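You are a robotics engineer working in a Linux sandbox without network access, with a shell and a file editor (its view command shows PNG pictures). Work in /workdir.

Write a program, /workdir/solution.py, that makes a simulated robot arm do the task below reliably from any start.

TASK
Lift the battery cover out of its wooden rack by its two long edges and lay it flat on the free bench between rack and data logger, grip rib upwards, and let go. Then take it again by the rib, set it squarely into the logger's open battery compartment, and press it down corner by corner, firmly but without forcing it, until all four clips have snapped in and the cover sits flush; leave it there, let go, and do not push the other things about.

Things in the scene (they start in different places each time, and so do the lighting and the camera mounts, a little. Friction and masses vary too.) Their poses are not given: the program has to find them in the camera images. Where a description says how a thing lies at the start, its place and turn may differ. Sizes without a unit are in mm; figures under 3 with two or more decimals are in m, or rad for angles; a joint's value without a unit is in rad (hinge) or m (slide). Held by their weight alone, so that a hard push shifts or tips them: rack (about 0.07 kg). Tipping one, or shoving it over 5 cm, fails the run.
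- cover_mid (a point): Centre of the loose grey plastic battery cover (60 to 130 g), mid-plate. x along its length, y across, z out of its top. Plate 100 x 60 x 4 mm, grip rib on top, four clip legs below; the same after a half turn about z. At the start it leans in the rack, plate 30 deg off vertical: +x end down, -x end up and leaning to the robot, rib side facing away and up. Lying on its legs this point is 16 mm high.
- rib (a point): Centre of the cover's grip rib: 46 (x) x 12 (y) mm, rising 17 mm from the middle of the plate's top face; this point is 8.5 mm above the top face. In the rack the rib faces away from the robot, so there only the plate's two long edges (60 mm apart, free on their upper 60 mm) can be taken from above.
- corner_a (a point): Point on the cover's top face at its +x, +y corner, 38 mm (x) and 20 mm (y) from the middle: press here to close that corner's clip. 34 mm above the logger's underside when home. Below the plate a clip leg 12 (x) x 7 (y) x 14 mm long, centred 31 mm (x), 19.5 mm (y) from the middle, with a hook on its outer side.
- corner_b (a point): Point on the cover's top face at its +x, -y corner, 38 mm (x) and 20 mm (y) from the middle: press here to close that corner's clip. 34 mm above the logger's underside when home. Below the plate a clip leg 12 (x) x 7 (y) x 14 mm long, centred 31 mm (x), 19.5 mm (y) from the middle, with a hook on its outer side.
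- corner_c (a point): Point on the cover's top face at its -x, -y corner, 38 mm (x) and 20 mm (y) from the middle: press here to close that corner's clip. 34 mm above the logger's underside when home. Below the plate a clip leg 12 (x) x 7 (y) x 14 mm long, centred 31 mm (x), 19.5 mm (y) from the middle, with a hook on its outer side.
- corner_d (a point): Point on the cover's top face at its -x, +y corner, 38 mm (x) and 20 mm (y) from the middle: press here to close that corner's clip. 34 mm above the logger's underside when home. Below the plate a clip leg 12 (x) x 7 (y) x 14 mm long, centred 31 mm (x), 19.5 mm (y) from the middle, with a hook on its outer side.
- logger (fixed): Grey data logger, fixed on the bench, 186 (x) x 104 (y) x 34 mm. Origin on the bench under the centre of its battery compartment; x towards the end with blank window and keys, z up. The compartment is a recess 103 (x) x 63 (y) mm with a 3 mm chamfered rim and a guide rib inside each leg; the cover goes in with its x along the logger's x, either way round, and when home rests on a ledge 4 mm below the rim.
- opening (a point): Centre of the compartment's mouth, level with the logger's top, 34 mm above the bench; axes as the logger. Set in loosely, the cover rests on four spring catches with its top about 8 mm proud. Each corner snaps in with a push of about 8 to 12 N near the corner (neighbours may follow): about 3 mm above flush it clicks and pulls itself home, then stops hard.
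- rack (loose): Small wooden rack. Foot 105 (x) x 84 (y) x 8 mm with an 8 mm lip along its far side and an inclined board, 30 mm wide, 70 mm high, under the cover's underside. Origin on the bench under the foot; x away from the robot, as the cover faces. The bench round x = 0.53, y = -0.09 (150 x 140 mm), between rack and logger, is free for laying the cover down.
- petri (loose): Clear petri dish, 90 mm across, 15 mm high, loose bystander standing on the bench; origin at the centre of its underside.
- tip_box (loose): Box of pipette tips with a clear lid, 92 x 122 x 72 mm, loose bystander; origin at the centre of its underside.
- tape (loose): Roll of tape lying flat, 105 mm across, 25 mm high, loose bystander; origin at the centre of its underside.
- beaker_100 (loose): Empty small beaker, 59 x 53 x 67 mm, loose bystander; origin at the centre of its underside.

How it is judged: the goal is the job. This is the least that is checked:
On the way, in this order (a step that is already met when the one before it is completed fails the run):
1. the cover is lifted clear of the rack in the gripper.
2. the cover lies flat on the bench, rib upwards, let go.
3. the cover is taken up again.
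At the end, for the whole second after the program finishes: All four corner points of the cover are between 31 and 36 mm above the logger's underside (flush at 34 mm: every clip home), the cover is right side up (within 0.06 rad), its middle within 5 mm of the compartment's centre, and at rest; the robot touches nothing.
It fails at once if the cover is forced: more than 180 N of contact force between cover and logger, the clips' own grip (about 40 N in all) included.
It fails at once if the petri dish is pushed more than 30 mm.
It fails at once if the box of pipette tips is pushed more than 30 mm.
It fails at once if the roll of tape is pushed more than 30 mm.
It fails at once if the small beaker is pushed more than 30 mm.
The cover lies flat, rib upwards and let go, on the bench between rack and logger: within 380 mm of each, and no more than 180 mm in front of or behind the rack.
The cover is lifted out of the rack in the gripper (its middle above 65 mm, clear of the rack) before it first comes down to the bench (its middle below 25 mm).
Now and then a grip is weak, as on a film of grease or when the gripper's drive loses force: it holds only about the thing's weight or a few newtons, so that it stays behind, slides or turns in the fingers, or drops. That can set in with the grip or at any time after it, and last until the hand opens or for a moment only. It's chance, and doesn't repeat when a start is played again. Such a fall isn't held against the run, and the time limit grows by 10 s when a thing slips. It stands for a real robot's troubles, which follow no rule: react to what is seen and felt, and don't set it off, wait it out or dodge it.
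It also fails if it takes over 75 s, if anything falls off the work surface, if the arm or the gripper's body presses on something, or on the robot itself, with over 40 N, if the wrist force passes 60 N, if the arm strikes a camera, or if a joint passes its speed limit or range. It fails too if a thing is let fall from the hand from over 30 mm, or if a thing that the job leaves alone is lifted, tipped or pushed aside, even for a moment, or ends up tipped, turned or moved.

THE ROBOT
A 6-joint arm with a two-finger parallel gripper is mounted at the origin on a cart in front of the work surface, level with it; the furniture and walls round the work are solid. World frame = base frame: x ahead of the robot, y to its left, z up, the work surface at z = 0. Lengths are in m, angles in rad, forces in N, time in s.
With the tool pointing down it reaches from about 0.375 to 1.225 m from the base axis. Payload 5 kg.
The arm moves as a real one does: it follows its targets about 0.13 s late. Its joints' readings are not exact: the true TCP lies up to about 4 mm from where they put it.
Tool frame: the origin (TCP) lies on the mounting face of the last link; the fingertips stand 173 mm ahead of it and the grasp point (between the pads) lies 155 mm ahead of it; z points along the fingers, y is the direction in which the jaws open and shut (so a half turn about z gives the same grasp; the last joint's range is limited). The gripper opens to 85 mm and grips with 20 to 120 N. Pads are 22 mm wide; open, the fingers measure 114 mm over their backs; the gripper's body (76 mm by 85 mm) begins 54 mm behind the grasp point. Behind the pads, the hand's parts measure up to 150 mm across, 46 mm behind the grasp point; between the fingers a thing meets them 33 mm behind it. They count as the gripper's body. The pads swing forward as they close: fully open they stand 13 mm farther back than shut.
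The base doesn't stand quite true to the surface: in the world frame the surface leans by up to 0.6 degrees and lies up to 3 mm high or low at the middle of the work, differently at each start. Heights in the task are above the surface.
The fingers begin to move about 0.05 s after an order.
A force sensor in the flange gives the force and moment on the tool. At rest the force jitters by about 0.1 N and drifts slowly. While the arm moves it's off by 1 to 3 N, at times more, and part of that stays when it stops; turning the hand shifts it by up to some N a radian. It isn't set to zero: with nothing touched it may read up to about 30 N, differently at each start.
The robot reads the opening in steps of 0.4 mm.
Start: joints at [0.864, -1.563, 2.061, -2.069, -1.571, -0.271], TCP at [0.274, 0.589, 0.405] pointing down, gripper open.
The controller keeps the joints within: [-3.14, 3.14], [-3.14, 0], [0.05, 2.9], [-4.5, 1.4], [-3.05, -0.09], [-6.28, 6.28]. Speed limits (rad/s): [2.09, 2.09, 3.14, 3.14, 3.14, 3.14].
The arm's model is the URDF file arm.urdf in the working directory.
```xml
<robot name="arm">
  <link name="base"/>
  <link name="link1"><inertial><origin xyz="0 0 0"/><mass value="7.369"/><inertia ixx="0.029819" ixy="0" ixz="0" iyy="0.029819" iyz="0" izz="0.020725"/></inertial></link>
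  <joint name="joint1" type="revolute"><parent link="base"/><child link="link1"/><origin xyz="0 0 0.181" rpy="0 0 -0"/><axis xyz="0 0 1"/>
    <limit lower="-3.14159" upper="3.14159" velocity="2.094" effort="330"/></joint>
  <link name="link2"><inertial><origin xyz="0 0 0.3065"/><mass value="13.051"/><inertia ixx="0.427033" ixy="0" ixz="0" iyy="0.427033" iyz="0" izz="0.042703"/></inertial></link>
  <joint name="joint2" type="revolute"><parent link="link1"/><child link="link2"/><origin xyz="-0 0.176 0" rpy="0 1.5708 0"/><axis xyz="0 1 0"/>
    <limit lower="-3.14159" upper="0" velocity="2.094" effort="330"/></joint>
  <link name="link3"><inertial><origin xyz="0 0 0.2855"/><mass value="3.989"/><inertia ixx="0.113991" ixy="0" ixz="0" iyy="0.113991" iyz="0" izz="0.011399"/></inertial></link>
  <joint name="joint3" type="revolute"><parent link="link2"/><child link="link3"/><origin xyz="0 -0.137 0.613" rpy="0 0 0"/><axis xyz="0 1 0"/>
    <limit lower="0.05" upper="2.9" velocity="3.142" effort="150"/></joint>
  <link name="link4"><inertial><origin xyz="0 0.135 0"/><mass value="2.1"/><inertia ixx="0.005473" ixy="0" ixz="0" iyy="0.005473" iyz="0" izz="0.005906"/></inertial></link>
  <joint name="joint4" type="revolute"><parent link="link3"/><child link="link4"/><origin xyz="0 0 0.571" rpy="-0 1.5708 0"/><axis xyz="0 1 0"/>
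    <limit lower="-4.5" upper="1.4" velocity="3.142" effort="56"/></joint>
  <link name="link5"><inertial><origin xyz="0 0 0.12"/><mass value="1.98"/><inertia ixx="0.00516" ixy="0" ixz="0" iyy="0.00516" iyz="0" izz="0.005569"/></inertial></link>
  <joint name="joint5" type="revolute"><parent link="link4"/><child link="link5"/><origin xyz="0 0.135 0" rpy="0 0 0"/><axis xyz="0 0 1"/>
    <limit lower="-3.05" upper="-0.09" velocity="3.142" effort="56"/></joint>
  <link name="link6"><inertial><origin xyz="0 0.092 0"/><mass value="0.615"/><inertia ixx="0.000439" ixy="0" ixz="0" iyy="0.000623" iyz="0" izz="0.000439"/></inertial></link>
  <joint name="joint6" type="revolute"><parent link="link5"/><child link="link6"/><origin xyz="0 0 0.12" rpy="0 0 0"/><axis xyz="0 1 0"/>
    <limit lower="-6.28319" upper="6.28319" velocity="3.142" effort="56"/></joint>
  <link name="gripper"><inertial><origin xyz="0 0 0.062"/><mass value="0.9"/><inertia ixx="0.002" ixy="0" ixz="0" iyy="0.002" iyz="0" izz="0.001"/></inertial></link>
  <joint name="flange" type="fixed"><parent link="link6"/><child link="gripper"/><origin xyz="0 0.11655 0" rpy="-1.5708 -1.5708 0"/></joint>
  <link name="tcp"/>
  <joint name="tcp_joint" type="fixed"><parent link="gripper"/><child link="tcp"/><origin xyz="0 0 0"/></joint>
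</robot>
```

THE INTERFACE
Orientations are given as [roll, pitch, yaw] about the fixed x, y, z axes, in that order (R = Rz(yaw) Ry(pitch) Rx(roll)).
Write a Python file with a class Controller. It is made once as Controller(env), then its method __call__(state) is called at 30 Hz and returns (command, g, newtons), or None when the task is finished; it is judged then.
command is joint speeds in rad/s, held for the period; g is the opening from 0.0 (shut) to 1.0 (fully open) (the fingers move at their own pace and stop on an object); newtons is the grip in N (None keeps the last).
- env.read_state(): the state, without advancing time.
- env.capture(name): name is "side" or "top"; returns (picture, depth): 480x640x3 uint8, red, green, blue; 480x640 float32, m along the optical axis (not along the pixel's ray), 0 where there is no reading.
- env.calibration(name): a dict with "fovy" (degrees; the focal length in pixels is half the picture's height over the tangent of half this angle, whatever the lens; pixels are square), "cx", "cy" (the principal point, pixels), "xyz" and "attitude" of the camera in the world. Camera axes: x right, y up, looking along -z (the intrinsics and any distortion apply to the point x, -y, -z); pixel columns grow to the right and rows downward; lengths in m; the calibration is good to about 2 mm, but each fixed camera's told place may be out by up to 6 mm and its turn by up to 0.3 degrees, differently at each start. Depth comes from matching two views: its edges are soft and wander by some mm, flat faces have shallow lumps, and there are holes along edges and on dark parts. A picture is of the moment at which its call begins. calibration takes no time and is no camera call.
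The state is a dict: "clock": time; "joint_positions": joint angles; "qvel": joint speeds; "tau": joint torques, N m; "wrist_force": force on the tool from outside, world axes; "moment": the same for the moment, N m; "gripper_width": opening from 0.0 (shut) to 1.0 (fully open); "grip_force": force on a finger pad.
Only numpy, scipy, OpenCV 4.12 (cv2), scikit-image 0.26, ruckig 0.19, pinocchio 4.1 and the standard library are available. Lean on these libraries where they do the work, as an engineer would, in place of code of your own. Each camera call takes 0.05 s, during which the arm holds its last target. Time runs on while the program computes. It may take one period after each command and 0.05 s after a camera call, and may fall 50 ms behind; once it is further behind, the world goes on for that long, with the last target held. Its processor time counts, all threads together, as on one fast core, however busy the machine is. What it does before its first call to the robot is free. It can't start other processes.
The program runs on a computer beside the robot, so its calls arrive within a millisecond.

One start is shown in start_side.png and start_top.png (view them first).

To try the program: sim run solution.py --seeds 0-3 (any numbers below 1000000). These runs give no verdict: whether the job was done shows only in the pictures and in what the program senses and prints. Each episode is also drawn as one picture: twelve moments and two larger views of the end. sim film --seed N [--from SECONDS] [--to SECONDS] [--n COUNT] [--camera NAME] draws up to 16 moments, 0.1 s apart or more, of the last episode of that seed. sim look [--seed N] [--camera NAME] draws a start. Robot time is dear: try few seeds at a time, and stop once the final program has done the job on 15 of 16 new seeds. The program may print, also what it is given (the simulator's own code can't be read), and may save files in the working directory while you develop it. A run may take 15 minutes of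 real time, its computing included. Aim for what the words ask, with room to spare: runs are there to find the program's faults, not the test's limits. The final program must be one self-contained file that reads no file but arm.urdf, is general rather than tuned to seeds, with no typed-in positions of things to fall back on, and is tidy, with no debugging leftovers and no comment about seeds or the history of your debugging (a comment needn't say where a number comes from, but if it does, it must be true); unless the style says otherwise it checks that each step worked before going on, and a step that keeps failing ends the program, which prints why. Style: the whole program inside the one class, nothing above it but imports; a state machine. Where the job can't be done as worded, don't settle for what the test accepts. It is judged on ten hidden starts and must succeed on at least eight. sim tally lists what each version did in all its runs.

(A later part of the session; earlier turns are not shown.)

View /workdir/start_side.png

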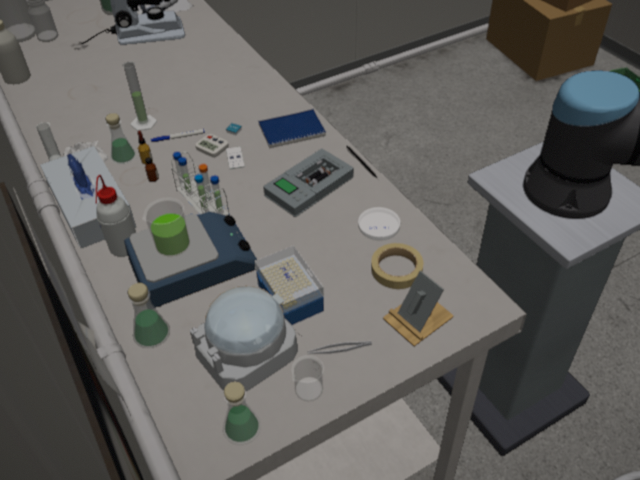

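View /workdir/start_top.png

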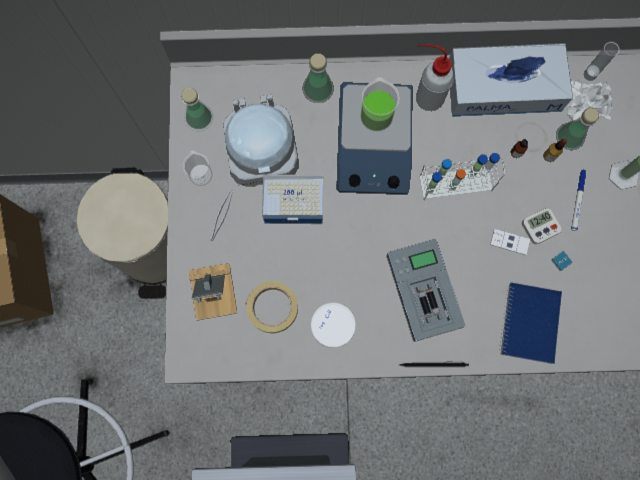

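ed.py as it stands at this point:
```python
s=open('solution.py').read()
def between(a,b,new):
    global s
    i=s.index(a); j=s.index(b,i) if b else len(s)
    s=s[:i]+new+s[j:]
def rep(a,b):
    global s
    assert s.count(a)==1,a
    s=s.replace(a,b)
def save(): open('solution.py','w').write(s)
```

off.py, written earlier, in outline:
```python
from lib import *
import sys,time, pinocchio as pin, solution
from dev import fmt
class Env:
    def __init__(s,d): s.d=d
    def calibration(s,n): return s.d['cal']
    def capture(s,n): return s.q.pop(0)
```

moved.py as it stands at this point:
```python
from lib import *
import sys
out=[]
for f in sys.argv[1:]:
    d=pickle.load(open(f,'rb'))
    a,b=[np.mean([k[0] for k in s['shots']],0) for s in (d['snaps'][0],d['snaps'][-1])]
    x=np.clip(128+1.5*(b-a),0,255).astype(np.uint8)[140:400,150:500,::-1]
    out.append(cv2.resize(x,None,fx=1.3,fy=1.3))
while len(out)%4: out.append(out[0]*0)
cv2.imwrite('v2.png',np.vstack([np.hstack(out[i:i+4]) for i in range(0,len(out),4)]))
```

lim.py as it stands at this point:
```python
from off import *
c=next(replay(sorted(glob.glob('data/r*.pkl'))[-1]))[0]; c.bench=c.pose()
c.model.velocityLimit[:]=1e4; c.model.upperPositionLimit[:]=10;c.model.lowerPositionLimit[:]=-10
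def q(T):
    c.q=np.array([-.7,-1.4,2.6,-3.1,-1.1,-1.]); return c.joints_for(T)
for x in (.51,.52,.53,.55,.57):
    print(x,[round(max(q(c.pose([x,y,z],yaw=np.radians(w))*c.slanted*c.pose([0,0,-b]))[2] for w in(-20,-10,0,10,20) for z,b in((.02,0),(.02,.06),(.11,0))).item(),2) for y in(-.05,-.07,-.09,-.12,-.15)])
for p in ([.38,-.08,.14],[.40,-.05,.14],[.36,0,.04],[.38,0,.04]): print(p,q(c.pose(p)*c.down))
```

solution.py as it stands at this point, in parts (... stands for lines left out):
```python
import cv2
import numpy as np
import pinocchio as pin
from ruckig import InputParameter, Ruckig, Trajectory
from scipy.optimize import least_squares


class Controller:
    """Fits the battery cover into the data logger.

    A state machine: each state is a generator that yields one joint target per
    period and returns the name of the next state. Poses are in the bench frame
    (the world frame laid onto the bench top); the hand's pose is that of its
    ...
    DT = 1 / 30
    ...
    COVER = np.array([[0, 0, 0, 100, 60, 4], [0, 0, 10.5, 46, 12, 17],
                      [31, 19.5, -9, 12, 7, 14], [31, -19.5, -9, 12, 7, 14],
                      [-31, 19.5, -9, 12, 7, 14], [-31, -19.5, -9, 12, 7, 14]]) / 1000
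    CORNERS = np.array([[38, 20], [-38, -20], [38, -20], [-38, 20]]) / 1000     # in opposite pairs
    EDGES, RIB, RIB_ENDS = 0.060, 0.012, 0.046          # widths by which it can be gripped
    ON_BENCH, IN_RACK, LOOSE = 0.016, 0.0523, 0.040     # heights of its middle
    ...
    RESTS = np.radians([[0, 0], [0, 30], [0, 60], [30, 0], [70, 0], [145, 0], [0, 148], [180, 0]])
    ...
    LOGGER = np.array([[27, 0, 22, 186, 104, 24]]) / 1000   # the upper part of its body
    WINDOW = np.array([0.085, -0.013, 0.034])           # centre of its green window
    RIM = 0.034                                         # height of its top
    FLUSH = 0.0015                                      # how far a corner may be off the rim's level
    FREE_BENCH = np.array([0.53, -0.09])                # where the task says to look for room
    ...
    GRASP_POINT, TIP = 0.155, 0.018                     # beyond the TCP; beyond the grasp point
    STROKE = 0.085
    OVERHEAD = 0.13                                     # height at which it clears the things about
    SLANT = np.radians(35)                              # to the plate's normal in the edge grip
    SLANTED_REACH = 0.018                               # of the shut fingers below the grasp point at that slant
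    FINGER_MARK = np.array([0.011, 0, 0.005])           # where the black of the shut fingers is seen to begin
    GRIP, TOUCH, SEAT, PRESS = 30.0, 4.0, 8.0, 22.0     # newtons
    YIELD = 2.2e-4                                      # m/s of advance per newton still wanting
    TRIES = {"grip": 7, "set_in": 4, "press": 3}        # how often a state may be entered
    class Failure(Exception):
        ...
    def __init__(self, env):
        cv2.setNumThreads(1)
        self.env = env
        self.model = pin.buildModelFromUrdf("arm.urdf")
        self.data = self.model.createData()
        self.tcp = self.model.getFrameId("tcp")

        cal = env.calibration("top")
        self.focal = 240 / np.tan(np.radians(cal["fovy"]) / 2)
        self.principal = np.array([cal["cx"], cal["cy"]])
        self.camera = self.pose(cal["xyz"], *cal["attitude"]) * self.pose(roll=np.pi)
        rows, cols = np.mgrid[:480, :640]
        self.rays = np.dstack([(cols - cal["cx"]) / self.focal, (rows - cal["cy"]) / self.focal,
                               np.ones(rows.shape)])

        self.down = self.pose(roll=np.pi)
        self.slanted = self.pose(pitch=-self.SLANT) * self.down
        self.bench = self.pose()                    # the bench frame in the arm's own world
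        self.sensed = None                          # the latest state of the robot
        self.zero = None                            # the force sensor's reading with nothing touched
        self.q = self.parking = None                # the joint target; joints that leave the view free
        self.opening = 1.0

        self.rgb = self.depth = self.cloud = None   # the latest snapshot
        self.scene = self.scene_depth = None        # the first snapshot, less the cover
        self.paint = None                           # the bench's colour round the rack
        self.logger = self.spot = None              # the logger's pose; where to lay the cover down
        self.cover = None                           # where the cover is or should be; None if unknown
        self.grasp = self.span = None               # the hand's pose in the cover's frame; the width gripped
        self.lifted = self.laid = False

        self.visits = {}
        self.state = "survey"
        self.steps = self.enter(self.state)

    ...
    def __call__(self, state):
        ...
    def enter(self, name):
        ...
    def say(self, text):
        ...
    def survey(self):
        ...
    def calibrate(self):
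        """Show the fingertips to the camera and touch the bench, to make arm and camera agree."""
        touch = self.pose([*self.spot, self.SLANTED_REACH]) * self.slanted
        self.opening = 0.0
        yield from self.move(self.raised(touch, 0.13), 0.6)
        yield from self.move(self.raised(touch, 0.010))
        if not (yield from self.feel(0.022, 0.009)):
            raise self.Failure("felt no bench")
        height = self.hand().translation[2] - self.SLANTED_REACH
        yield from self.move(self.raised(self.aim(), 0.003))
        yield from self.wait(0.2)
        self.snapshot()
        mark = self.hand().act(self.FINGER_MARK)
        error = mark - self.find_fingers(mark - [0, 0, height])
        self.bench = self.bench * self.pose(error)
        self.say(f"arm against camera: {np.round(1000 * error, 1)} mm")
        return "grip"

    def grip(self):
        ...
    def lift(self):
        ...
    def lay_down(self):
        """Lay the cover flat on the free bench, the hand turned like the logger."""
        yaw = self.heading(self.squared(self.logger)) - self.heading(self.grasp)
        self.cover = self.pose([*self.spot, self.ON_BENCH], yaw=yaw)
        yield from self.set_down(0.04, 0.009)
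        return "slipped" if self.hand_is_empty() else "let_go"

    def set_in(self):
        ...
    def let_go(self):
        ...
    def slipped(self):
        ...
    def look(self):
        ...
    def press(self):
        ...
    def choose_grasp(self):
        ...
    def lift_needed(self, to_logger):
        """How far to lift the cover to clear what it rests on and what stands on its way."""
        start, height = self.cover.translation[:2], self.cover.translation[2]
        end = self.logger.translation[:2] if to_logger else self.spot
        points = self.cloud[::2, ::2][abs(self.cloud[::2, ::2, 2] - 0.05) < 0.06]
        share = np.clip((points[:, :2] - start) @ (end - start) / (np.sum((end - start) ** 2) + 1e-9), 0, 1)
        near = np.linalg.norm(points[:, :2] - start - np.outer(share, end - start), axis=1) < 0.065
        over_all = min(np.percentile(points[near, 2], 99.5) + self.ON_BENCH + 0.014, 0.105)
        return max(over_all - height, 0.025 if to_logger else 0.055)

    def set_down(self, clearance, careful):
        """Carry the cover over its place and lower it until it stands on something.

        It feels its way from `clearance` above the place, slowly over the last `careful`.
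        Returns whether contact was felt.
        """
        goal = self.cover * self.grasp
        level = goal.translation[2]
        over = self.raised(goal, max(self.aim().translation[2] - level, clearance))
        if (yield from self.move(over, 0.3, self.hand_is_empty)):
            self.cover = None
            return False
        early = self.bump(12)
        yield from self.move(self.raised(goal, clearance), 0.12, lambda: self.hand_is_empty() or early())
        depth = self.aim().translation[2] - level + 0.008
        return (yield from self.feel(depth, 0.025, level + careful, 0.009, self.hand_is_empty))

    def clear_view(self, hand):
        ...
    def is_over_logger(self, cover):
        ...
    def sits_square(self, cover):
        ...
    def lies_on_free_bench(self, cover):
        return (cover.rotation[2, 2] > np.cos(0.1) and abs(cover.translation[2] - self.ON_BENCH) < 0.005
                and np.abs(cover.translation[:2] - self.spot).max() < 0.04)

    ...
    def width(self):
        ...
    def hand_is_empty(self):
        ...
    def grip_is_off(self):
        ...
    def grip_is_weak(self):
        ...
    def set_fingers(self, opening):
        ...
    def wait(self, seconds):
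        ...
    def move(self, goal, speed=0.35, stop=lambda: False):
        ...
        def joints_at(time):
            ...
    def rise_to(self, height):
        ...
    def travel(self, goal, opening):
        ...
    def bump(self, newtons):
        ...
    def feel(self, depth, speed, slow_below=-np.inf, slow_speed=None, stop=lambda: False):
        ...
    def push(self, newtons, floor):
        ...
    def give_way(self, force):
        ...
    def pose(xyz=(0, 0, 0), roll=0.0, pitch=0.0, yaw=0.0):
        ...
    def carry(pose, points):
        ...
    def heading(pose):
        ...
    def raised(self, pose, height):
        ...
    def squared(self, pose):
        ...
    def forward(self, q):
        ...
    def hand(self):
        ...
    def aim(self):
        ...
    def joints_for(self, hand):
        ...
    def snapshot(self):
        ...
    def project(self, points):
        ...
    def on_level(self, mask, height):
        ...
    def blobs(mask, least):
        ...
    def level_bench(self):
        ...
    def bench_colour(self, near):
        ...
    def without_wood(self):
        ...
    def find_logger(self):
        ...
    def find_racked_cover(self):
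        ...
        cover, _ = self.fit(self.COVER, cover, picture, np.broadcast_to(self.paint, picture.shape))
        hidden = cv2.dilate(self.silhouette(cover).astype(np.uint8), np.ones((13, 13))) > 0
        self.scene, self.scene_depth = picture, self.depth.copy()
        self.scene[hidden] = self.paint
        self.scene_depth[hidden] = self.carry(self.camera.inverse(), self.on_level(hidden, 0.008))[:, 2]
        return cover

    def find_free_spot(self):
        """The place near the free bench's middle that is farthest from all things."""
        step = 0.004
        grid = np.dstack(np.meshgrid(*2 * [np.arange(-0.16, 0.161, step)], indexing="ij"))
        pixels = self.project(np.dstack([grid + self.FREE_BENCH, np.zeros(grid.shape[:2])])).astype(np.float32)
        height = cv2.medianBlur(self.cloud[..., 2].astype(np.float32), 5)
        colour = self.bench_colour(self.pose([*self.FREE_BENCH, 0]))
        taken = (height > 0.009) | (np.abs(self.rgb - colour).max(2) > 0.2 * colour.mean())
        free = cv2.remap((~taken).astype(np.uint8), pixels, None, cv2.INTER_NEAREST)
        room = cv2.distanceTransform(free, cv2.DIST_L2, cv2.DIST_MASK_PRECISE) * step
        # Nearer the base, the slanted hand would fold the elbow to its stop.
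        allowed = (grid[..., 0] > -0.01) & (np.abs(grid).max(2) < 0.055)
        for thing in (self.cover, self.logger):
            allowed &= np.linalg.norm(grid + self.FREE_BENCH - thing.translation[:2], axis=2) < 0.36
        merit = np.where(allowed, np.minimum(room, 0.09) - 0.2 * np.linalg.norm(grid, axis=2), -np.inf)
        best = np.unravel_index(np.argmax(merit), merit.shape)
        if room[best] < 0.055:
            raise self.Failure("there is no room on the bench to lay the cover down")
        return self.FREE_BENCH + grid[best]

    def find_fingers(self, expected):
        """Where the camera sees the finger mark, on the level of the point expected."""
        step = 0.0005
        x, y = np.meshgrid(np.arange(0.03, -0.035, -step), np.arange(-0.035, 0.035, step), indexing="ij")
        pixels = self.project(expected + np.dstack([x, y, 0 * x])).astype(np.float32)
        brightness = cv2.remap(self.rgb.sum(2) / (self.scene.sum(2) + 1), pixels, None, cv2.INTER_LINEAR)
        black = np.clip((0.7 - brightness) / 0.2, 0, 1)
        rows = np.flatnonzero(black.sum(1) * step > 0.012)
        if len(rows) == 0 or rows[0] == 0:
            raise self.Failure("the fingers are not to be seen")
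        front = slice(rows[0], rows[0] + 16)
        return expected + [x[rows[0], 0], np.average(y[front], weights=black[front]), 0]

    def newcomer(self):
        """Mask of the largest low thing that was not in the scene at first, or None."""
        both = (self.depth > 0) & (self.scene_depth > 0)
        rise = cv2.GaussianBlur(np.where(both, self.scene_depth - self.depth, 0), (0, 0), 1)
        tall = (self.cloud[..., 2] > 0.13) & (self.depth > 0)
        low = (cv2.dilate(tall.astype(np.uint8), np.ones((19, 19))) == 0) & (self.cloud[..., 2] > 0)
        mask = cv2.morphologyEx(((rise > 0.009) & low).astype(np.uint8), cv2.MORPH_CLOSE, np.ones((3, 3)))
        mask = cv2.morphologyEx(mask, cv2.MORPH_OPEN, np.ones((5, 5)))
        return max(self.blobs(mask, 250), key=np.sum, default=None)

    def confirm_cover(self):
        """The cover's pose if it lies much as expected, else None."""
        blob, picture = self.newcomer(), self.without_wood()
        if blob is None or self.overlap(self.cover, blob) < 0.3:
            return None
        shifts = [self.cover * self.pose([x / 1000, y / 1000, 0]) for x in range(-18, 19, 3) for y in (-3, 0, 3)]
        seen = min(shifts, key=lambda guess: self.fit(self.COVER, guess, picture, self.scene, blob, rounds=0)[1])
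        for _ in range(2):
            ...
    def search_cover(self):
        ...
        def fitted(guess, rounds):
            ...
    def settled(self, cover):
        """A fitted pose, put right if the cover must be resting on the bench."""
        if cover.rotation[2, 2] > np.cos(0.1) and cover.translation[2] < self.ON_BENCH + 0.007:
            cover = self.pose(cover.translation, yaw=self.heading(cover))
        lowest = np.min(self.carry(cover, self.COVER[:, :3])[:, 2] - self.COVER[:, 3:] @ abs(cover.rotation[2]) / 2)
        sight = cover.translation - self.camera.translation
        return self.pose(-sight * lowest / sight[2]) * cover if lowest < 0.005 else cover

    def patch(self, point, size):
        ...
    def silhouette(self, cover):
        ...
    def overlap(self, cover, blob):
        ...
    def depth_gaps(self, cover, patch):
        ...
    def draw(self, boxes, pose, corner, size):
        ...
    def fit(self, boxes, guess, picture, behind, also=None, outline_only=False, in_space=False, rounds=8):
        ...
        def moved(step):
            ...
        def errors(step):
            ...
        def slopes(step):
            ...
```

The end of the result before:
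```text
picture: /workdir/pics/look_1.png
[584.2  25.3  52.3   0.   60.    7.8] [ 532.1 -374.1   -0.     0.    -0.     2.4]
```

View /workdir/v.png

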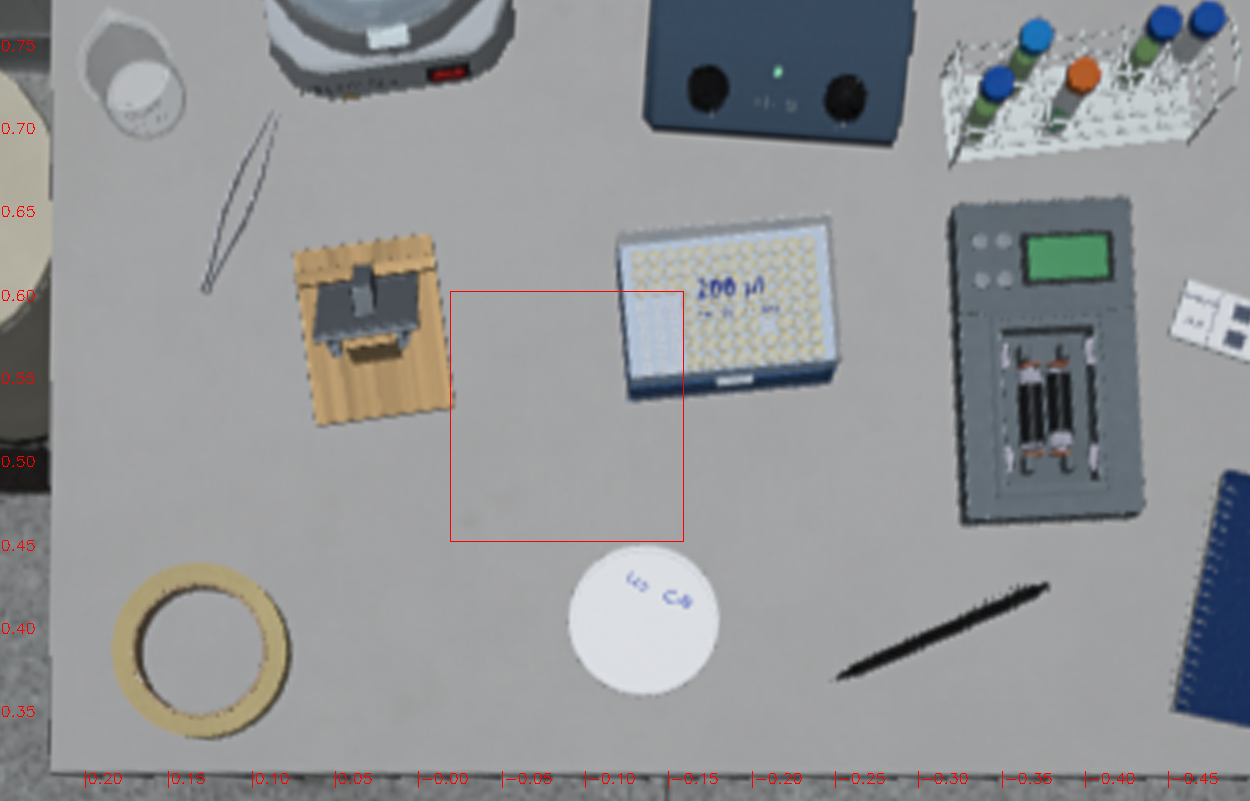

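```bash
cd /workdir; cat > edit8.py <<'E'
from ed import *
between('    def find_free_spot','    def newcomer','''    def find_free_spot(self):
        """The pose near the free bench's middle that leaves cover and slanted hand the most room."""
        height = cv2.medianBlur(self.cloud[..., 2].astype(np.float32), 5)
        colour = self.bench_colour(self.pose([*self.FREE_BENCH, 0]))
        coloured = np.abs(self.rgb - colour).max(2) > 0.2 * colour.mean()
        standing = cv2.morphologyEx((height > 0.009).astype(np.uint8), cv2.MORPH_OPEN, np.ones((4, 4))) > 0
        things = KDTree(np.r_[self.cloud[standing, :2], self.on_level(coloured, 0.0)[:, :2]][::2])
        tall_things = KDTree(self.cloud[height > 0.035, :2][::2])

        def area(x0, x1, y):
            return np.mgrid[x0:x1:7j, -y:y:7j].reshape(2, -1).T

        low_parts = np.r_[area(-0.05, 0.05, 0.03), area(-0.03, 0.012, 0.057)]      # the cover, the open fingers
        high_parts = area(-0.11, 0.02, 0.075)                                       # the rest of the hand
        places = self.FREE_BENCH + np.mgrid[-0.08:0.061:0.01, -0.12:0.081:0.01].reshape(2, -1).T
        for thing in (self.cover, self.logger):
            places = places[np.linalg.norm(places - thing.translation[:2], axis=1) < 0.36]
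        options = []
        for yaw in np.radians([0, -15, 15, -30, 30]):
            turn = self.pose(yaw=yaw).rotation[:2, :2]
            # With the wrist nearer the base than this, the elbow would fold to its stop.
            xy = places[np.linalg.norm(places - 0.19 * turn[:, 0], axis=1) > 0.33]
            room = np.min([tree.query(xy[:, None] + parts @ turn.T, distance_upper_bound=0.03)[0].min(1)
                           for tree, parts in ((things, low_parts), (tall_things, high_parts))], axis=0)
            merit = np.minimum(room, 0.03) - 0.15 * np.linalg.norm(xy - self.FREE_BENCH, axis=1) - 0.01 * abs(yaw)
            options += [(m, r, place, yaw) for m, r, place in zip(merit, room, xy) if r > 0.008]
        if not options:
            raise self.Failure("there is no room on the bench to lay the cover down")
        _, self.room, place, yaw = max(options, key=lambda option: option[0])
        return self.pose([*place, 0], yaw=yaw)

    def find_fingers(self, expected):
        """Where the camera sees the finger mark, on the level of the point expected."""
        step = 0.0005
        x, y = np.meshgrid(np.arange(0.03, -0.035, -step), np.arange(-0.035, 0.035, step), indexing="ij")
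        frame = pin.SE3(self.spot.rotation, expected)
        pixels = self.project(self.carry(frame, np.dstack([x, y, 0 * x]))).astype(np.float32)
        brightness = cv2.remap(self.rgb.sum(2) / (self.scene.sum(2) + 1), pixels, None, cv2.INTER_LINEAR)
        black = np.clip((0.7 - brightness) / 0.2, 0, 1)
        rows = np.flatnonzero(black.sum(1) * step > 0.012)
        if len(rows) == 0 or rows[0] == 0:
            raise self.Failure("the fingers are not to be seen")
        front = slice(rows[0], rows[0] + 16)
        return frame.act(np.array([x[rows[0], 0], np.average(y[front], weights=black[front]), 0]))

''')
rep("from scipy.optimize import least_squares\n","from scipy.optimize import least_squares\nfrom scipy.spatial import KDTree\n")
rep("self.pose([*self.spot, self.SLANTED_REACH]) * self.slanted","self.raised(self.spot, self.SLANTED_REACH) * self.slanted")
rep('''the hand turned like the logger."""
        yaw = self.heading(self.squared(self.logger)) - self.heading(self.grasp)
        self.cover = self.pose([*self.spot, self.ON_BENCH], yaw=yaw)
''','''the hand heading as the spot does."""
        self.cover = self.spot * self.pose([0, 0, self.ON_BENCH], yaw=-self.heading(self.grasp))
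''')
rep("np.abs(cover.translation[:2] - self.spot).max()","np.abs(self.spot.actInv(cover).translation[:2]).max()")
rep("# the logger's pose; where to lay the cover down","# poses of the logger and of the place to lay the cover down")
between('        start, height = self.cover.translation[:2]','    def set_down','''        start = self.cover.translation[:2]
        way = (self.logger if to_logger else self.spot).translation[:2] - start
        own = cv2.dilate(self.silhouette(self.cover).astype(np.uint8), np.ones((17, 17))) > 0
        points = self.cloud[~own & ~self.arm_mask() & (self.depth > 0)][::3]
        share = np.clip((points[:, :2] - start) @ way / (way @ way + 1e-9), 0, 1)
        near = np.linalg.norm(points[:, :2] - start - np.outer(share, way), axis=1) < 0.075
        tallest = np.percentile(points[near, 2], 99.5)
        return max(tallest + 0.014 - self.lowest_point(self.cover), 0.025 if to_logger else 0.055)

    def lowest_point(self, cover):
        return np.min(self.carry(cover, self.COVER[:, :3])[:, 2] - self.COVER[:, 3:] @ abs(cover.rotation[2]) / 2)

''')
rep("        lowest = np.min(self.carry(cover, self.COVER[:, :3])[:, 2] - self.COVER[:, 3:] @ abs(cover.rotation[2]) / 2)\n","        lowest = self.lowest_point(cover)\n")
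rep('''        tall = (self.cloud[..., 2] > 0.13) & (self.depth > 0)
        low = (cv2.dilate(tall.astype(np.uint8), np.ones((19, 19))) == 0) & (self.cloud[..., 2] > 0)
''','''        low = ~self.arm_mask() & (self.cloud[..., 2] > 0)
''')
rep('''    def newcomer(self):''','''    def arm_mask(self):
        """The pixels on and round whatever is as high as the arm."""
        high = (self.cloud[..., 2] > self.OVERHEAD) & (self.depth > 0)
        return cv2.dilate(high.astype(np.uint8), np.ones((19, 19))) > 0

    def newcomer(self):''')
save()
E
python3 edit8.py
cat > off3.py <<'E'
from off import *
for f in sorted(glob.glob('data/r*.pkl'))[2:]:
    o=''
    for c,s,d in replay(f):
        if s['state']=='survey':
            t=time.process_time(); c.spot=c.find_free_spot(); t=time.process_time()-t
            c.bench=c.pose(); qs=[]
            for z,b in((.018,0),(.02,.06),(.11,0),(.148,0)):
                c.q=np.array([-.7,-1.4,2.6,-3.1,-1.1,-1.]); qs.append(c.joints_for(c.raised(c.spot,z)*c.slanted*c.pose([0,0,-b]))[2])
            t2=time.process_time(); l=c.lift_needed(False); t2=time.process_time()-t2
            o+='%s %s room %.0f q3 %.2f t %.2f %.3f lift %.0f'%(f[-12:],fmt(c.spot)[[0,1,5]],c.room*1e3,max(qs),t,t2,l*1e3)
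        elif s['state']=='look' and s['cover'] is not None and abs(s['cover'][2,3]-.016)<1e-4:
            c.cover=pin.SE3(s['cover']); o+=' rib lift %.0f'%(c.lift_needed(True)*1e3)
    print(o)
E
OMP_NUM_THREADS=1 python3 off3.py
```

```text
79425311.pkl [ 540. -110.    0.] room inf q3 2.77 t 0.32 0.010 lift 55 rib lift 51
82850045.pkl [530. -90.   0.] room inf q3 2.80 t 0.17 0.010 lift 55 rib lift 52
66132262.pkl [ 540. -130.    0.] room inf q3 2.76 t 0.36 0.011 lift 55 rib lift 52
13335304.pkl [ 550. -120.    0.] room 29 q3 2.75 t 0.15 0.009 lift 55 rib lift 52
20964310.pkl [ 550. -120.    0.] room 27 q3 2.75 t 0.17 0.009 lift 55 rib lift 50
76851162.pkl [ 550. -120.  -30.] room 29 q3 2.72 t 0.30 0.010 lift 55 rib lift 52
13925517.pkl [ 520. -100.    0.] room inf q3 2.81 t 0.31 0.009 lift 55 rib lift 52
18545976.pkl [ 550. -110.    0.] room 30 q3 2.75 t 0.16 0.010 lift 55 rib lift 53
92401632.pkl [540. -90.   0.] room inf q3 2.78 t 0.17 0.010 lift 55 rib lift 51
49556520.pkl [ 530. -130.    0.] room inf q3 2.78 t 0.34 0.010 lift 55 rib lift 52
88693260.pkl [530. -90.   0.] room inf q3 2.80 t 0.31 0.012 lift 55 rib lift 53
15673358.pkl [ 520. -110.    0.] room 13 q3 2.81 t 0.20 0.011 lift 55 rib lift 53
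77929684.pkl [550. -90.   0.] room 24 q3 2.76 t 0.20 0.012 lift 55 rib lift 52
00568810.pkl [530. -90.   0.] room 29 q3 2.80 t 0.22 0.011 lift 55 rib lift 51
44648755.pkl [ 540. -110.    0.] room 24 q3 2.77 t 0.15 0.011 lift 55 rib lift 50
21786373.pkl [550. -90.   0.] room inf q3 2.76 t 0.33 0.011 lift 55 rib lift 50
01358471.pkl [530. -90.   0.] room inf q3 2.80 t 0.31 0.011 lift 55 rib lift 51
46189617.pkl [520. -90.   0.] room 25 q3 2.82 t 0.17 0.009 lift 55 rib lift 52 rib lift 50
90874119.pkl [520. -90.   0.] room 25 q3 2.82 t 0.18 0.010 lift 55 rib lift 52 rib lift 50
31221039.pkl [ 530. -110.    0.] room inf q3 2.79 t 0.34 0.012 lift 55 rib lift 52
94474195.pkl [530. -90.   0.] room 29 q3 2.80 t 0.20 0.010 lift 55 rib lift 50 rib lift 50 rib lift 50
00391579.pkl [560. -90.   0.] room 29 q3 2.74 t 0.15 0.009 lift 55 rib lift 51 rib lift 51 rib lift 51
31920387.pkl [ 530. -110.    0.] room inf q3 2.79 t 0.33 0.010 lift 55 rib lift 51 rib lift 51 rib lift 51
18467893.pkl [550. -80.   0.] room inf q3 2.76 t 0.31 0.010 lift 55
63838776.pkl [ 540. -160.    0.] room inf q3 2.74 t 0.29 0.010 lift 55
04413931.pkl [540. -90.   0.] room inf q3 2.78 t 0.27 0.009 lift 55
12152976.pkl [550. -70.   0.] room 21 q3 2.77 t 0.16 0.011 lift 55
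73766057.pkl [550. -90.   0.] room 27 q3 2.76 t 0.29 0.011 lift 55
21061644.pkl [550. -90.   0.] room 29 q3 2.76 t 0.35 0.010 lift 55
35229499.pkl [ 550. -130.    0.] room 29 q3 2.74 t 0.17 0.010 lift 55
90001560.pkl [530. -90.   0.] room inf q3 2.80 t 0.13 0.010 lift 55
24433360.pkl [520. -60.   0.] room 29 q3 2.83 t 0.13 0.009 lift 55
36022473.pkl [ 530. -120.    0.] room inf q3 2.78 t 0.29 0.009 lift 55
82528228.pkl [ 510. -100.    0.] room inf q3 2.83 t 0.32 0.010 lift 73
34227099.pkl [540. -90.   0.] room inf q3 2.78 t 0.31 0.010 lift 55
47470415.pkl [530. -90.   0.] room inf q3 2.80 t 0.18 0.009 lift 55
31637747.pkl [530. -90.   0.] room inf q3 2.80 t 0.32 0.009 lift 55
13662558.pkl [530. -90.   0.] room inf q3 2.80 t 0.29 0.010 lift 55
20168308.pkl [530. -90.   0.] room inf q3 2.80 t 0.18 0.010 lift 55
19178563.pkl [ 530. -100.    0.] room 29 q3 2.79 t 0.19 0.010 lift 55
87849414.pkl [540. -90.   0.] room inf q3 2.78 t 0.35 0.010 lift 55
24909014.pkl [550. -90.   0.] room inf q3 2.76 t 0.13 0.010 lift 55
21206570.pkl [490. -60.  30.] room 9 q3 2.77 t 0.16 0.009 lift 55
33141614.pkl [ 520. -130.    0.] room 29 q3 2.79 t 0.18 0.009 lift 55
24359673.pkl [530. -90.   0.] room inf q3 2.80 t 0.33 0.009 lift 55
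68966078.pkl [530. -90.   0.] room inf q3 2.80 t 0.17 0.010 lift 55
78793052.pkl [ 530. -120.    0.] room 30 q3 2.78 t 0.38 0.010 lift 55
```

```bash
cd /workdir; cat > edit9.py <<'E'
from ed import *
rep('''        def area(x0, x1, y):
            return np.mgrid[x0:x1:7j, -y:y:7j].reshape(2, -1).T

        low_parts = np.r_[area(-0.05, 0.05, 0.03), area(-0.03, 0.012, 0.057)]      # the cover, the open fingers
        high_parts = area(-0.11, 0.02, 0.075)                                       # the rest of the hand
''','''        def outline(x0, x1, y):
            grid = np.mgrid[x0:x1:12j, -y:y:12j].T
            return np.r_[grid[0], grid[-1], grid[:, 0], grid[:, -1]]

        low_parts = np.r_[outline(-0.05, 0.05, 0.03), outline(-0.03, 0.012, 0.057)]     # cover, open fingers
        high_parts = outline(-0.11, 0.02, 0.075)                                        # the rest of the hand
''')
rep("if r > 0.008]","if r > 0.004]")
save()
E
python3 edit9.py; cat > v13.py <<'E'
from off import *
X,Y=np.meshgrid(np.arange(.72,.32,-.001),np.arange(.15,-.35,-.001),indexing='ij')
out=[]
for f in [glob.glob('data/r*%s.pkl'%k)[0] for k in ('15673358','21206570','76851162','82528228','12152976','13335304')]:
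    c,s,d=next(replay(f)); sp=c.find_free_spot(); print(fmt(sp),c.room)
    a=cv2.remap(c.rgb,c.project(np.dstack([X,Y,X*0])).astype(np.float32),None,cv2.INTER_CUBIC).clip(0,255).astype(np.uint8)[...,::-1].copy()
    for (x0,x1,y),col in (((-.05,.05,.03),(0,0,255)),((-.03,.012,.057),(0,0,255)),((-.11,.02,.075),(255,0,0))):
        P=c.carry(sp,np.array([[x0,y,0],[x1,y,0],[x1,-y,0],[x0,-y,0]]))
        cv2.polylines(a,[np.c_[(.15-P[:,1])*1e3,(.72-P[:,0])*1e3].astype(np.int32)],True,col)
    out.append(a)
cv2.imwrite('v.png',np.vstack([np.hstack(out[:3]),np.hstack(out[3:])]))
E
python3 v13.py
```

View /workdir/v.png

```text
[ 520. -110.    0.    0.   -0.    0.] 0.013438519511010528
[500. -90.   0.   0.  -0.  15.] 0.004771547041002829
[ 550. -120.    0.    0.    0.  -30.] 0.028700377422908034
[ 510. -100.    0.    0.   -0.    0.] inf
[550. -70.   0.   0.  -0.   0.] 0.02076108045585638
[ 550. -120.    0.    0.   -0.    0.] 0.029228653127473202
```

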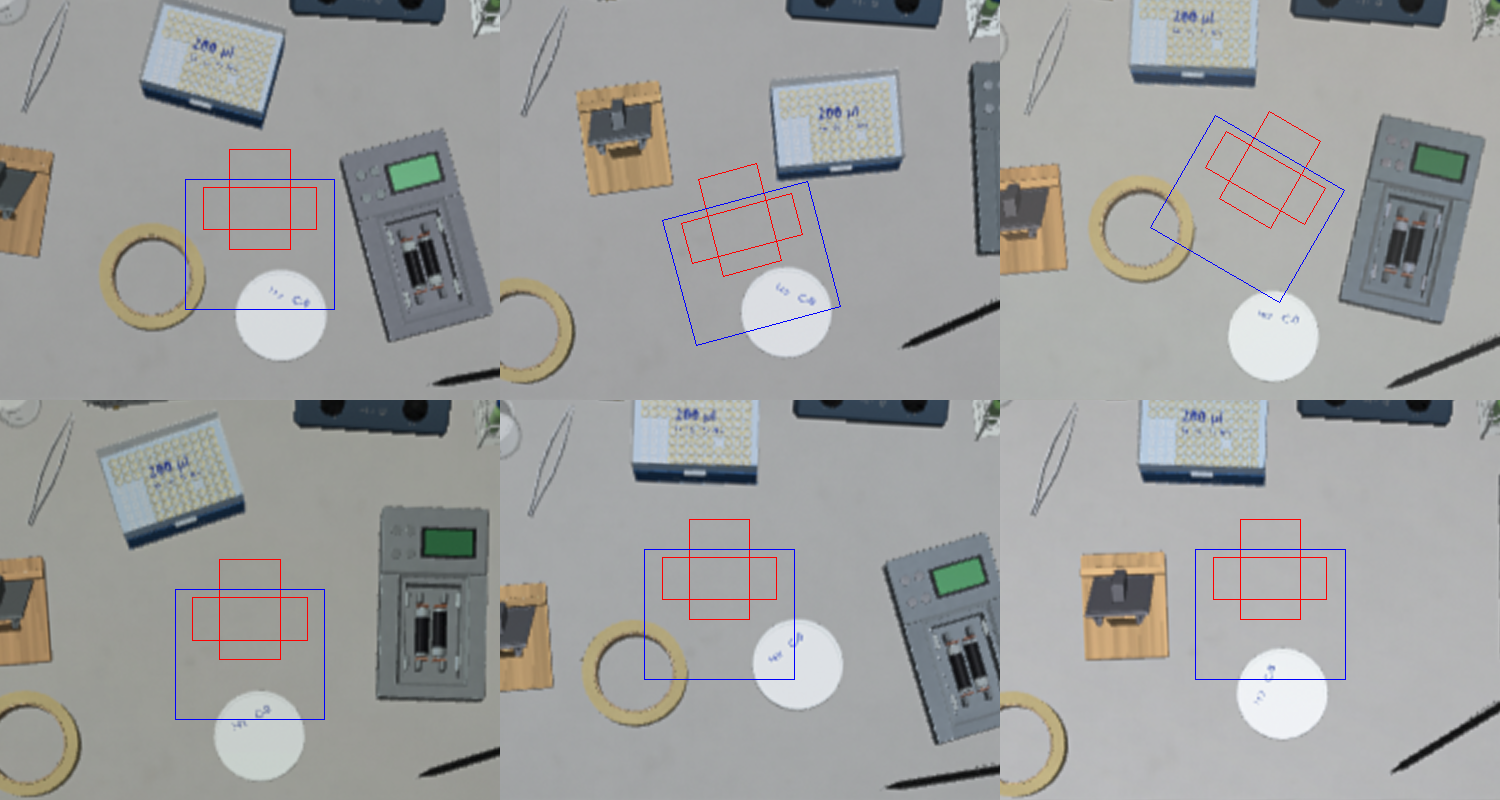

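```bash
cd /workdir; cat > edit10.py <<'E'
from ed import *
rep("- 0.15 * np.linalg.norm(xy - self.FREE_BENCH, axis=1) - 0.01 * abs(yaw)","- 0.08 * np.linalg.norm(xy - self.FREE_BENCH, axis=1) - 0.01 * abs(yaw)")
rep("height > 0.035, :2]","height > 0.04, :2]")
rep("_, self.room, place, yaw =","_, place, yaw =")
rep("[(m, r, place, yaw) for","[(m, place, yaw) for")
save()
E
python3 edit10.py; awk 'length>120' solution.py; sim run dev.py --seeds 119,10; python3 moved.py $(ls data/r*.pkl | tail -2)
```

View /workdir/v2.png

```text
seed 119: ran (54.2 s, 0.5 s of it while the program computed)
  peaks (forces smoothed over 0.04 s; joint_speed as a share of its limit): {'wrist_N': 23.44, 'joint_speed': 0.7}
  printed:
       feel calibrate True went 8.9 z 19.1 noise 0.2
      5.1 s  arm against camera: [ 2.9 -5.   1.1] mm
       feel lay_down True went 39.7 z 19.3 noise 0.7
       confirm [ 1.5 -0.3  0.   0.   0.  -0.4] 0
     18.3 s  the cover lies flat on the bench
       feel set_in True went 25.6 z 64.4 noise 0.5
       confirm [-1.7  0.5  0.   0.  -0.   0.1] 0
     30.8 s  the cover sits square in the compartment
     52.1 s  corners as found, above the rim: [4.9 9.4 0.4 0. ] mm
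     52.9 s  the cover sits flush
    /workdir/data/r1799216539986251970.pkl min grip 30.918461680412292 qmax3 2.791938873448379
seed 10: ran (59.32 s, 0.67 s of it while the program computed)
  peaks (forces smoothed over 0.04 s; joint_speed as a share of its limit): {'wrist_N': 23.81, 'joint_speed': 0.7}
  printed:
       feel calibrate True went 5.9 z 22.1 noise 0.0
      4.9 s  arm against camera: [ 2.5 -1.8  4.1] mm
       feel lay_down True went 38.6 z 20.4 noise 0.4
       confirm [ 1.7 -0.4  0.   0.   0.  -0.3] 0
     17.4 s  the cover lies flat on the bench
     21.4 s  putting the cover back: the grip is giving
       feel lift False went 7.3 z 39.8 noise 0.0
       confirm [-0.1 -0.4  0.   0.   0.  -0.2] 0
       feel set_in True went 26.6 z 63.4 noise 0.5
       confirm [-0.6  0.3  0.   0.  -0.   0.1] 0
     36.1 s  the cover sits square in the compartment
     57.2 s  corners as found, above the rim: [4.9 9.6 0.4 0. ] mm
     58.0 s  the cover sits flush
    /workdir/data/r1799216548604975144.pkl min grip 30.966031551361084 qmax3 2.739243505102529
seed 10 drawn, picture: /workdir/pics/film_56_10.png
seed 119 drawn, picture: /workdir/pics/film_56_119.png
2 run
```

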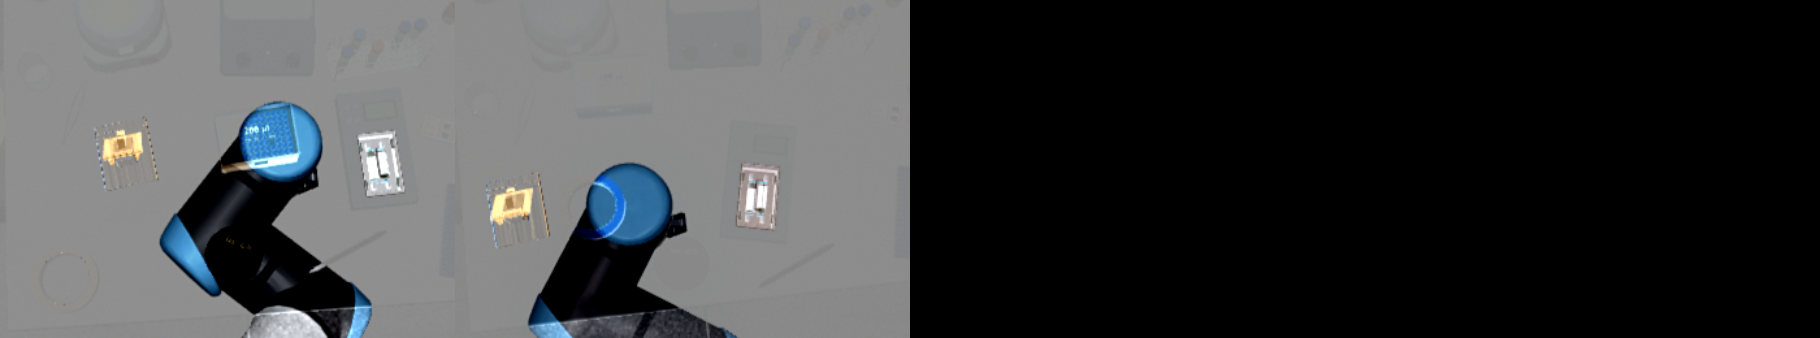

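```bash
cd /workdir; sed -n '255,500p' solution.py; wc -l solution.py
```

```text
        self.say(f"corners as found, above the rim: {np.round(1000 * np.array(found), 1)} mm")
        yield from self.rise_to(rim + 0.07)
        yield from self.wait(0.2)
        if not flush:
            return "look"
        self.say("the cover sits flush")
        return "done"

    # ---------------------------------------------------------------- handling

    def choose_grasp(self):
        """The cover's pose (of its two alike), the hand's pose on it, and the width gripped."""
        along, across, up = self.cover.rotation[2]
        half_turned = self.cover * self.pose(yaw=np.pi)
        if up > np.cos(np.radians(40)):
            return self.squared(self.cover), self.pose([0, 0, 0.006 + self.TIP]) * self.down, self.RIB
        if up < -0.1:
            raise self.Failure("the cover has fallen on its back, and this program cannot turn it over")
        if abs(along) > abs(across):
            return self.cover if along < 0 else half_turned, self.pose([-0.003, 0, 0.003]) * self.slanted, self.EDGES
        by_rib_ends = self.pose([0, -0.006, 0.022], yaw=np.pi / 2) * self.slanted
        return self.cover if across < 0 else half_turned, by_rib_ends, self.RIB_ENDS

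    def lift_needed(self, to_logger):
        """How far to lift the cover to clear what it rests on and what stands on its way."""
        start = self.cover.translation[:2]
        way = (self.logger if to_logger else self.spot).translation[:2] - start
        own = cv2.dilate(self.silhouette(self.cover).astype(np.uint8), np.ones((17, 17))) > 0
        points = self.cloud[~own & ~self.arm_mask() & (self.depth > 0)][::3]
        share = np.clip((points[:, :2] - start) @ way / (way @ way + 1e-9), 0, 1)
        near = np.linalg.norm(points[:, :2] - start - np.outer(share, way), axis=1) < 0.075
        tallest = np.percentile(points[near, 2], 99.5)
        return max(tallest + 0.014 - self.lowest_point(self.cover), 0.025 if to_logger else 0.055)

    def lowest_point(self, cover):
        return np.min(self.carry(cover, self.COVER[:, :3])[:, 2] - self.COVER[:, 3:] @ abs(cover.rotation[2]) / 2)

    def set_down(self, clearance, careful):
        """Carry the cover over its place and lower it until it stands on something.

        It feels its way from `clearance` above the place, slowly over the last `careful`.
        Returns whether contact was felt.
        """
        goal = self.cover * self.grasp
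        level = goal.translation[2]
        over = self.raised(goal, max(self.aim().translation[2] - level, clearance))
        if (yield from self.move(over, 0.3, self.hand_is_empty)):
            self.cover = None
            return False
        early = self.bump(12)
        yield from self.move(self.raised(goal, clearance), 0.12, lambda: self.hand_is_empty() or early())
        depth = self.aim().translation[2] - level + 0.008
        return (yield from self.feel(depth, 0.025, level + careful, 0.009, self.hand_is_empty))

    def clear_view(self, hand):
        """Take the hand out of the way, and take pictures."""
        yield from self.rise_to(self.OVERHEAD - 0.015)
        yield from self.move(hand, 0.6)
        yield from self.wait(0.15)
        self.snapshot()

    def is_over_logger(self, cover):
        return np.linalg.norm(self.logger.actInv(cover).translation[:2]) < 0.05

    def sits_square(self, cover):
        """Whether the cover is so near its place that the rim's chamfer will lead it in."""
        offset = self.squared(self.logger.actInv(cover))
        return (np.abs(offset.translation[:2]).max() < 0.0025 and abs(self.heading(offset)) < 0.04
                and offset.rotation[2, 2] > np.cos(0.15))

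    def lies_on_free_bench(self, cover):
        return (cover.rotation[2, 2] > np.cos(0.1) and abs(cover.translation[2] - self.ON_BENCH) < 0.005
                and np.abs(self.spot.actInv(cover).translation[:2]).max() < 0.04)

    # ---------------------------------------------------------------- gripper

    def width(self):
        return self.sensed["gripper_width"] * self.STROKE

    def hand_is_empty(self):
        return self.width() < 0.002

    def grip_is_off(self):
        return abs(self.width() - self.span) > 0.006

    def grip_is_weak(self):
        return self.sensed["grip_force"] < 0.25 * self.GRIP

    def set_fingers(self, opening):
        """Open or shut the fingers and wait until they stand still."""
        self.opening = opening
        yield from self.wait(0.1)
        for _ in range(15):
            before = self.width()
            yield from self.wait(0.1)
            if abs(self.width() - before) < 0.0005:
                return

    # ---------------------------------------------------------------- motion

    def wait(self, seconds):
        for _ in range(round(seconds / self.DT)):
            yield self.q

    def move(self, goal, speed=0.35, stop=lambda: False):
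        """Move the hand in a straight line; returns True if `stop` ended the move."""
        start = self.aim()
        shift = goal.translation - start.translation
        turn = pin.log3(goal.rotation @ start.rotation.T)
        length = max(np.linalg.norm(shift), 0.25 * np.linalg.norm(turn), 1e-5)
        limits, timing = InputParameter(1), Trajectory(1)
        limits.target_position, limits.max_velocity = [length], [speed]
        limits.max_acceleration, limits.max_jerk = [1.2], [10.0]
        Ruckig(1).calculate(limits, timing)

        def joints_at(time):
            share = timing.at_time(min(time, timing.duration))[0][0] / length
            return self.joints_for(pin.SE3(pin.exp3(turn * share) @ start.rotation, start.translation + shift * share))

        time = 0.0
        while time < timing.duration:
            if stop():
                return True
            # Slow down wherever a joint would come near its speed limit.
            haste = np.max(abs(joints_at(time + self.DT) - self.q) / (0.7 * self.model.velocityLimit * self.DT))
            time += self.DT / max(haste, 1.0)
            yield joints_at(time)
        return False

    def rise_to(self, height):
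        rise = height - self.aim().translation[2]
        if rise > 0.001:
            yield from self.move(self.raised(self.aim(), rise))

    def travel(self, goal, opening):
        """Go to a pose over the things on the bench, setting the fingers on the way."""
        yield from self.rise_to(self.OVERHEAD)
        self.opening = min(1.0, opening)
        yield from self.move(self.raised(goal, max(0, self.OVERHEAD - goal.translation[2])), 0.6)
        yield from self.move(goal)

    def bump(self, newtons):
        """A test for a contact of this force from now on."""
        zero = self.sensed["wrist_force"].copy()
        return lambda: np.linalg.norm(self.sensed["wrist_force"] - zero) > newtons

    def feel(self, depth, speed, slow_below=-np.inf, slow_speed=None, stop=lambda: False):
        """Zero the force sensor and go down until something is touched; returns whether it was."""
        yield from self.wait(0.17)
        readings = []
        for _ in range(4):
            readings.append(self.sensed["wrist_force"])
            yield self.q
        self.zero = np.mean(readings, axis=0)
        aim = self.aim()
        floor = aim.translation[2] - depth
        while self.hand().translation[2] > floor and not stop():
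            force = self.sensed["wrist_force"] - self.zero
            if force[2] > self.TOUCH:
                # The arm lags its target: take the target back to where the hand is.
                yield self.joints_for(self.raised(aim, self.hand().translation[2] - aim.translation[2]))
                return True
            pace = speed if aim.translation[2] > slow_below else slow_speed
            aim = self.pose(self.give_way(force) - [0, 0, pace * self.DT]) * aim
            yield self.joints_for(aim)
        return False

    def push(self, newtons, floor):
        """After `feel`: press on until the force is at its mark and the hand sinks no more."""
        aim, level, firm = self.aim(), np.inf, 0
        for _ in range(round(5 / self.DT)):
            force, height = self.sensed["wrist_force"] - self.zero, self.hand().translation[2]
            if height < level - 0.0004:
                level, firm = height, 0
            firm += force[2] > 0.8 * newtons
            if firm == 6 or height < floor:
                return
            aim = self.pose(self.give_way(force) - [0, 0, (newtons - force[2]) * self.YIELD * self.DT]) * aim
            yield self.joints_for(aim)

    def give_way(self, force):
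        """This period's sideways step, to let a guide or chamfer steer the hand."""
        beyond = force[:2] - np.clip(force[:2], -1, 1)
        return np.r_[np.clip(6e-4 * beyond, -0.005, 0.005) * self.DT, 0]

    # ---------------------------------------------------------------- kinematics

    @staticmethod
    def pose(xyz=(0, 0, 0), roll=0.0, pitch=0.0, yaw=0.0):
        return pin.SE3(pin.rpy.rpyToMatrix(roll, pitch, yaw), np.array(xyz, float))

    @staticmethod
    def carry(pose, points):
        return points @ pose.rotation.T + pose.translation

    @staticmethod
    def heading(pose):
        return np.arctan2(pose.rotation[1, 0], pose.rotation[0, 0])

    def raised(self, pose, height):
        return self.pose([0, 0, height]) * pose

    def squared(self, pose):
        """The pose, or the same after a half turn, whichever has its x away from the robot."""
        return pose if pose.rotation[0, 0] >= 0 else pose * self.pose(yaw=np.pi)

    def forward(self, q):
        pin.framesForwardKinematics(self.model, self.data, np.asarray(q))
        return self.bench.actInv(self.data.oMf[self.tcp]) * self.pose([0, 0, self.GRASP_POINT])

    def hand(self):
        return self.forward(self.sensed["joint_positions"])

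    def aim(self):
        return self.forward(self.q)

    def joints_for(self, hand):
        """The next joint target: inverse kinematics from the present one, within the arm's limits."""
        goal = self.bench * hand * self.pose([0, 0, -self.GRASP_POINT])
        q = self.q.copy()
        for _ in range(10):
            pin.framesForwardKinematics(self.model, self.data, q)
            error = pin.log6(self.data.oMf[self.tcp].actInv(goal)).vector
            if np.linalg.norm(error) < 1e-6:
                break
            q += np.linalg.solve(pin.computeFrameJacobian(self.model, self.data, q, self.tcp), error)
        else:
            raise self.Failure("the place is out of the arm's reach")
        if np.any(q < self.model.lowerPositionLimit + 0.01) or np.any(q > self.model.upperPositionLimit - 0.01):
            raise self.Failure("the move is beyond a joint's range")
        return q

    # ---------------------------------------------------------------- vision

    def snapshot(self):
        """Average three frames into a picture, a depth picture and a point cloud."""
        shots = [self.env.capture("top") for _ in range(3)]
        self.rgb = np.mean([picture for picture, _ in shots], axis=0, dtype=np.float32)
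        if self.scene is not None:      # the exposure changes when the arm is in view
            self.rgb *= np.median((self.scene[::8, ::8] + 1) / (self.rgb[::8, ::8] + 1), axis=(0, 1))
        depths = np.array([depth for _, depth in shots])
        self.depth = depths.sum(0) / np.maximum((depths > 0).sum(0), 1)
        self.cloud = self.carry(self.camera, self.rays * self.depth[..., None])

    def project(self, points):
        p = self.carry(self.camera.inverse(), points)
767 solution.py
```

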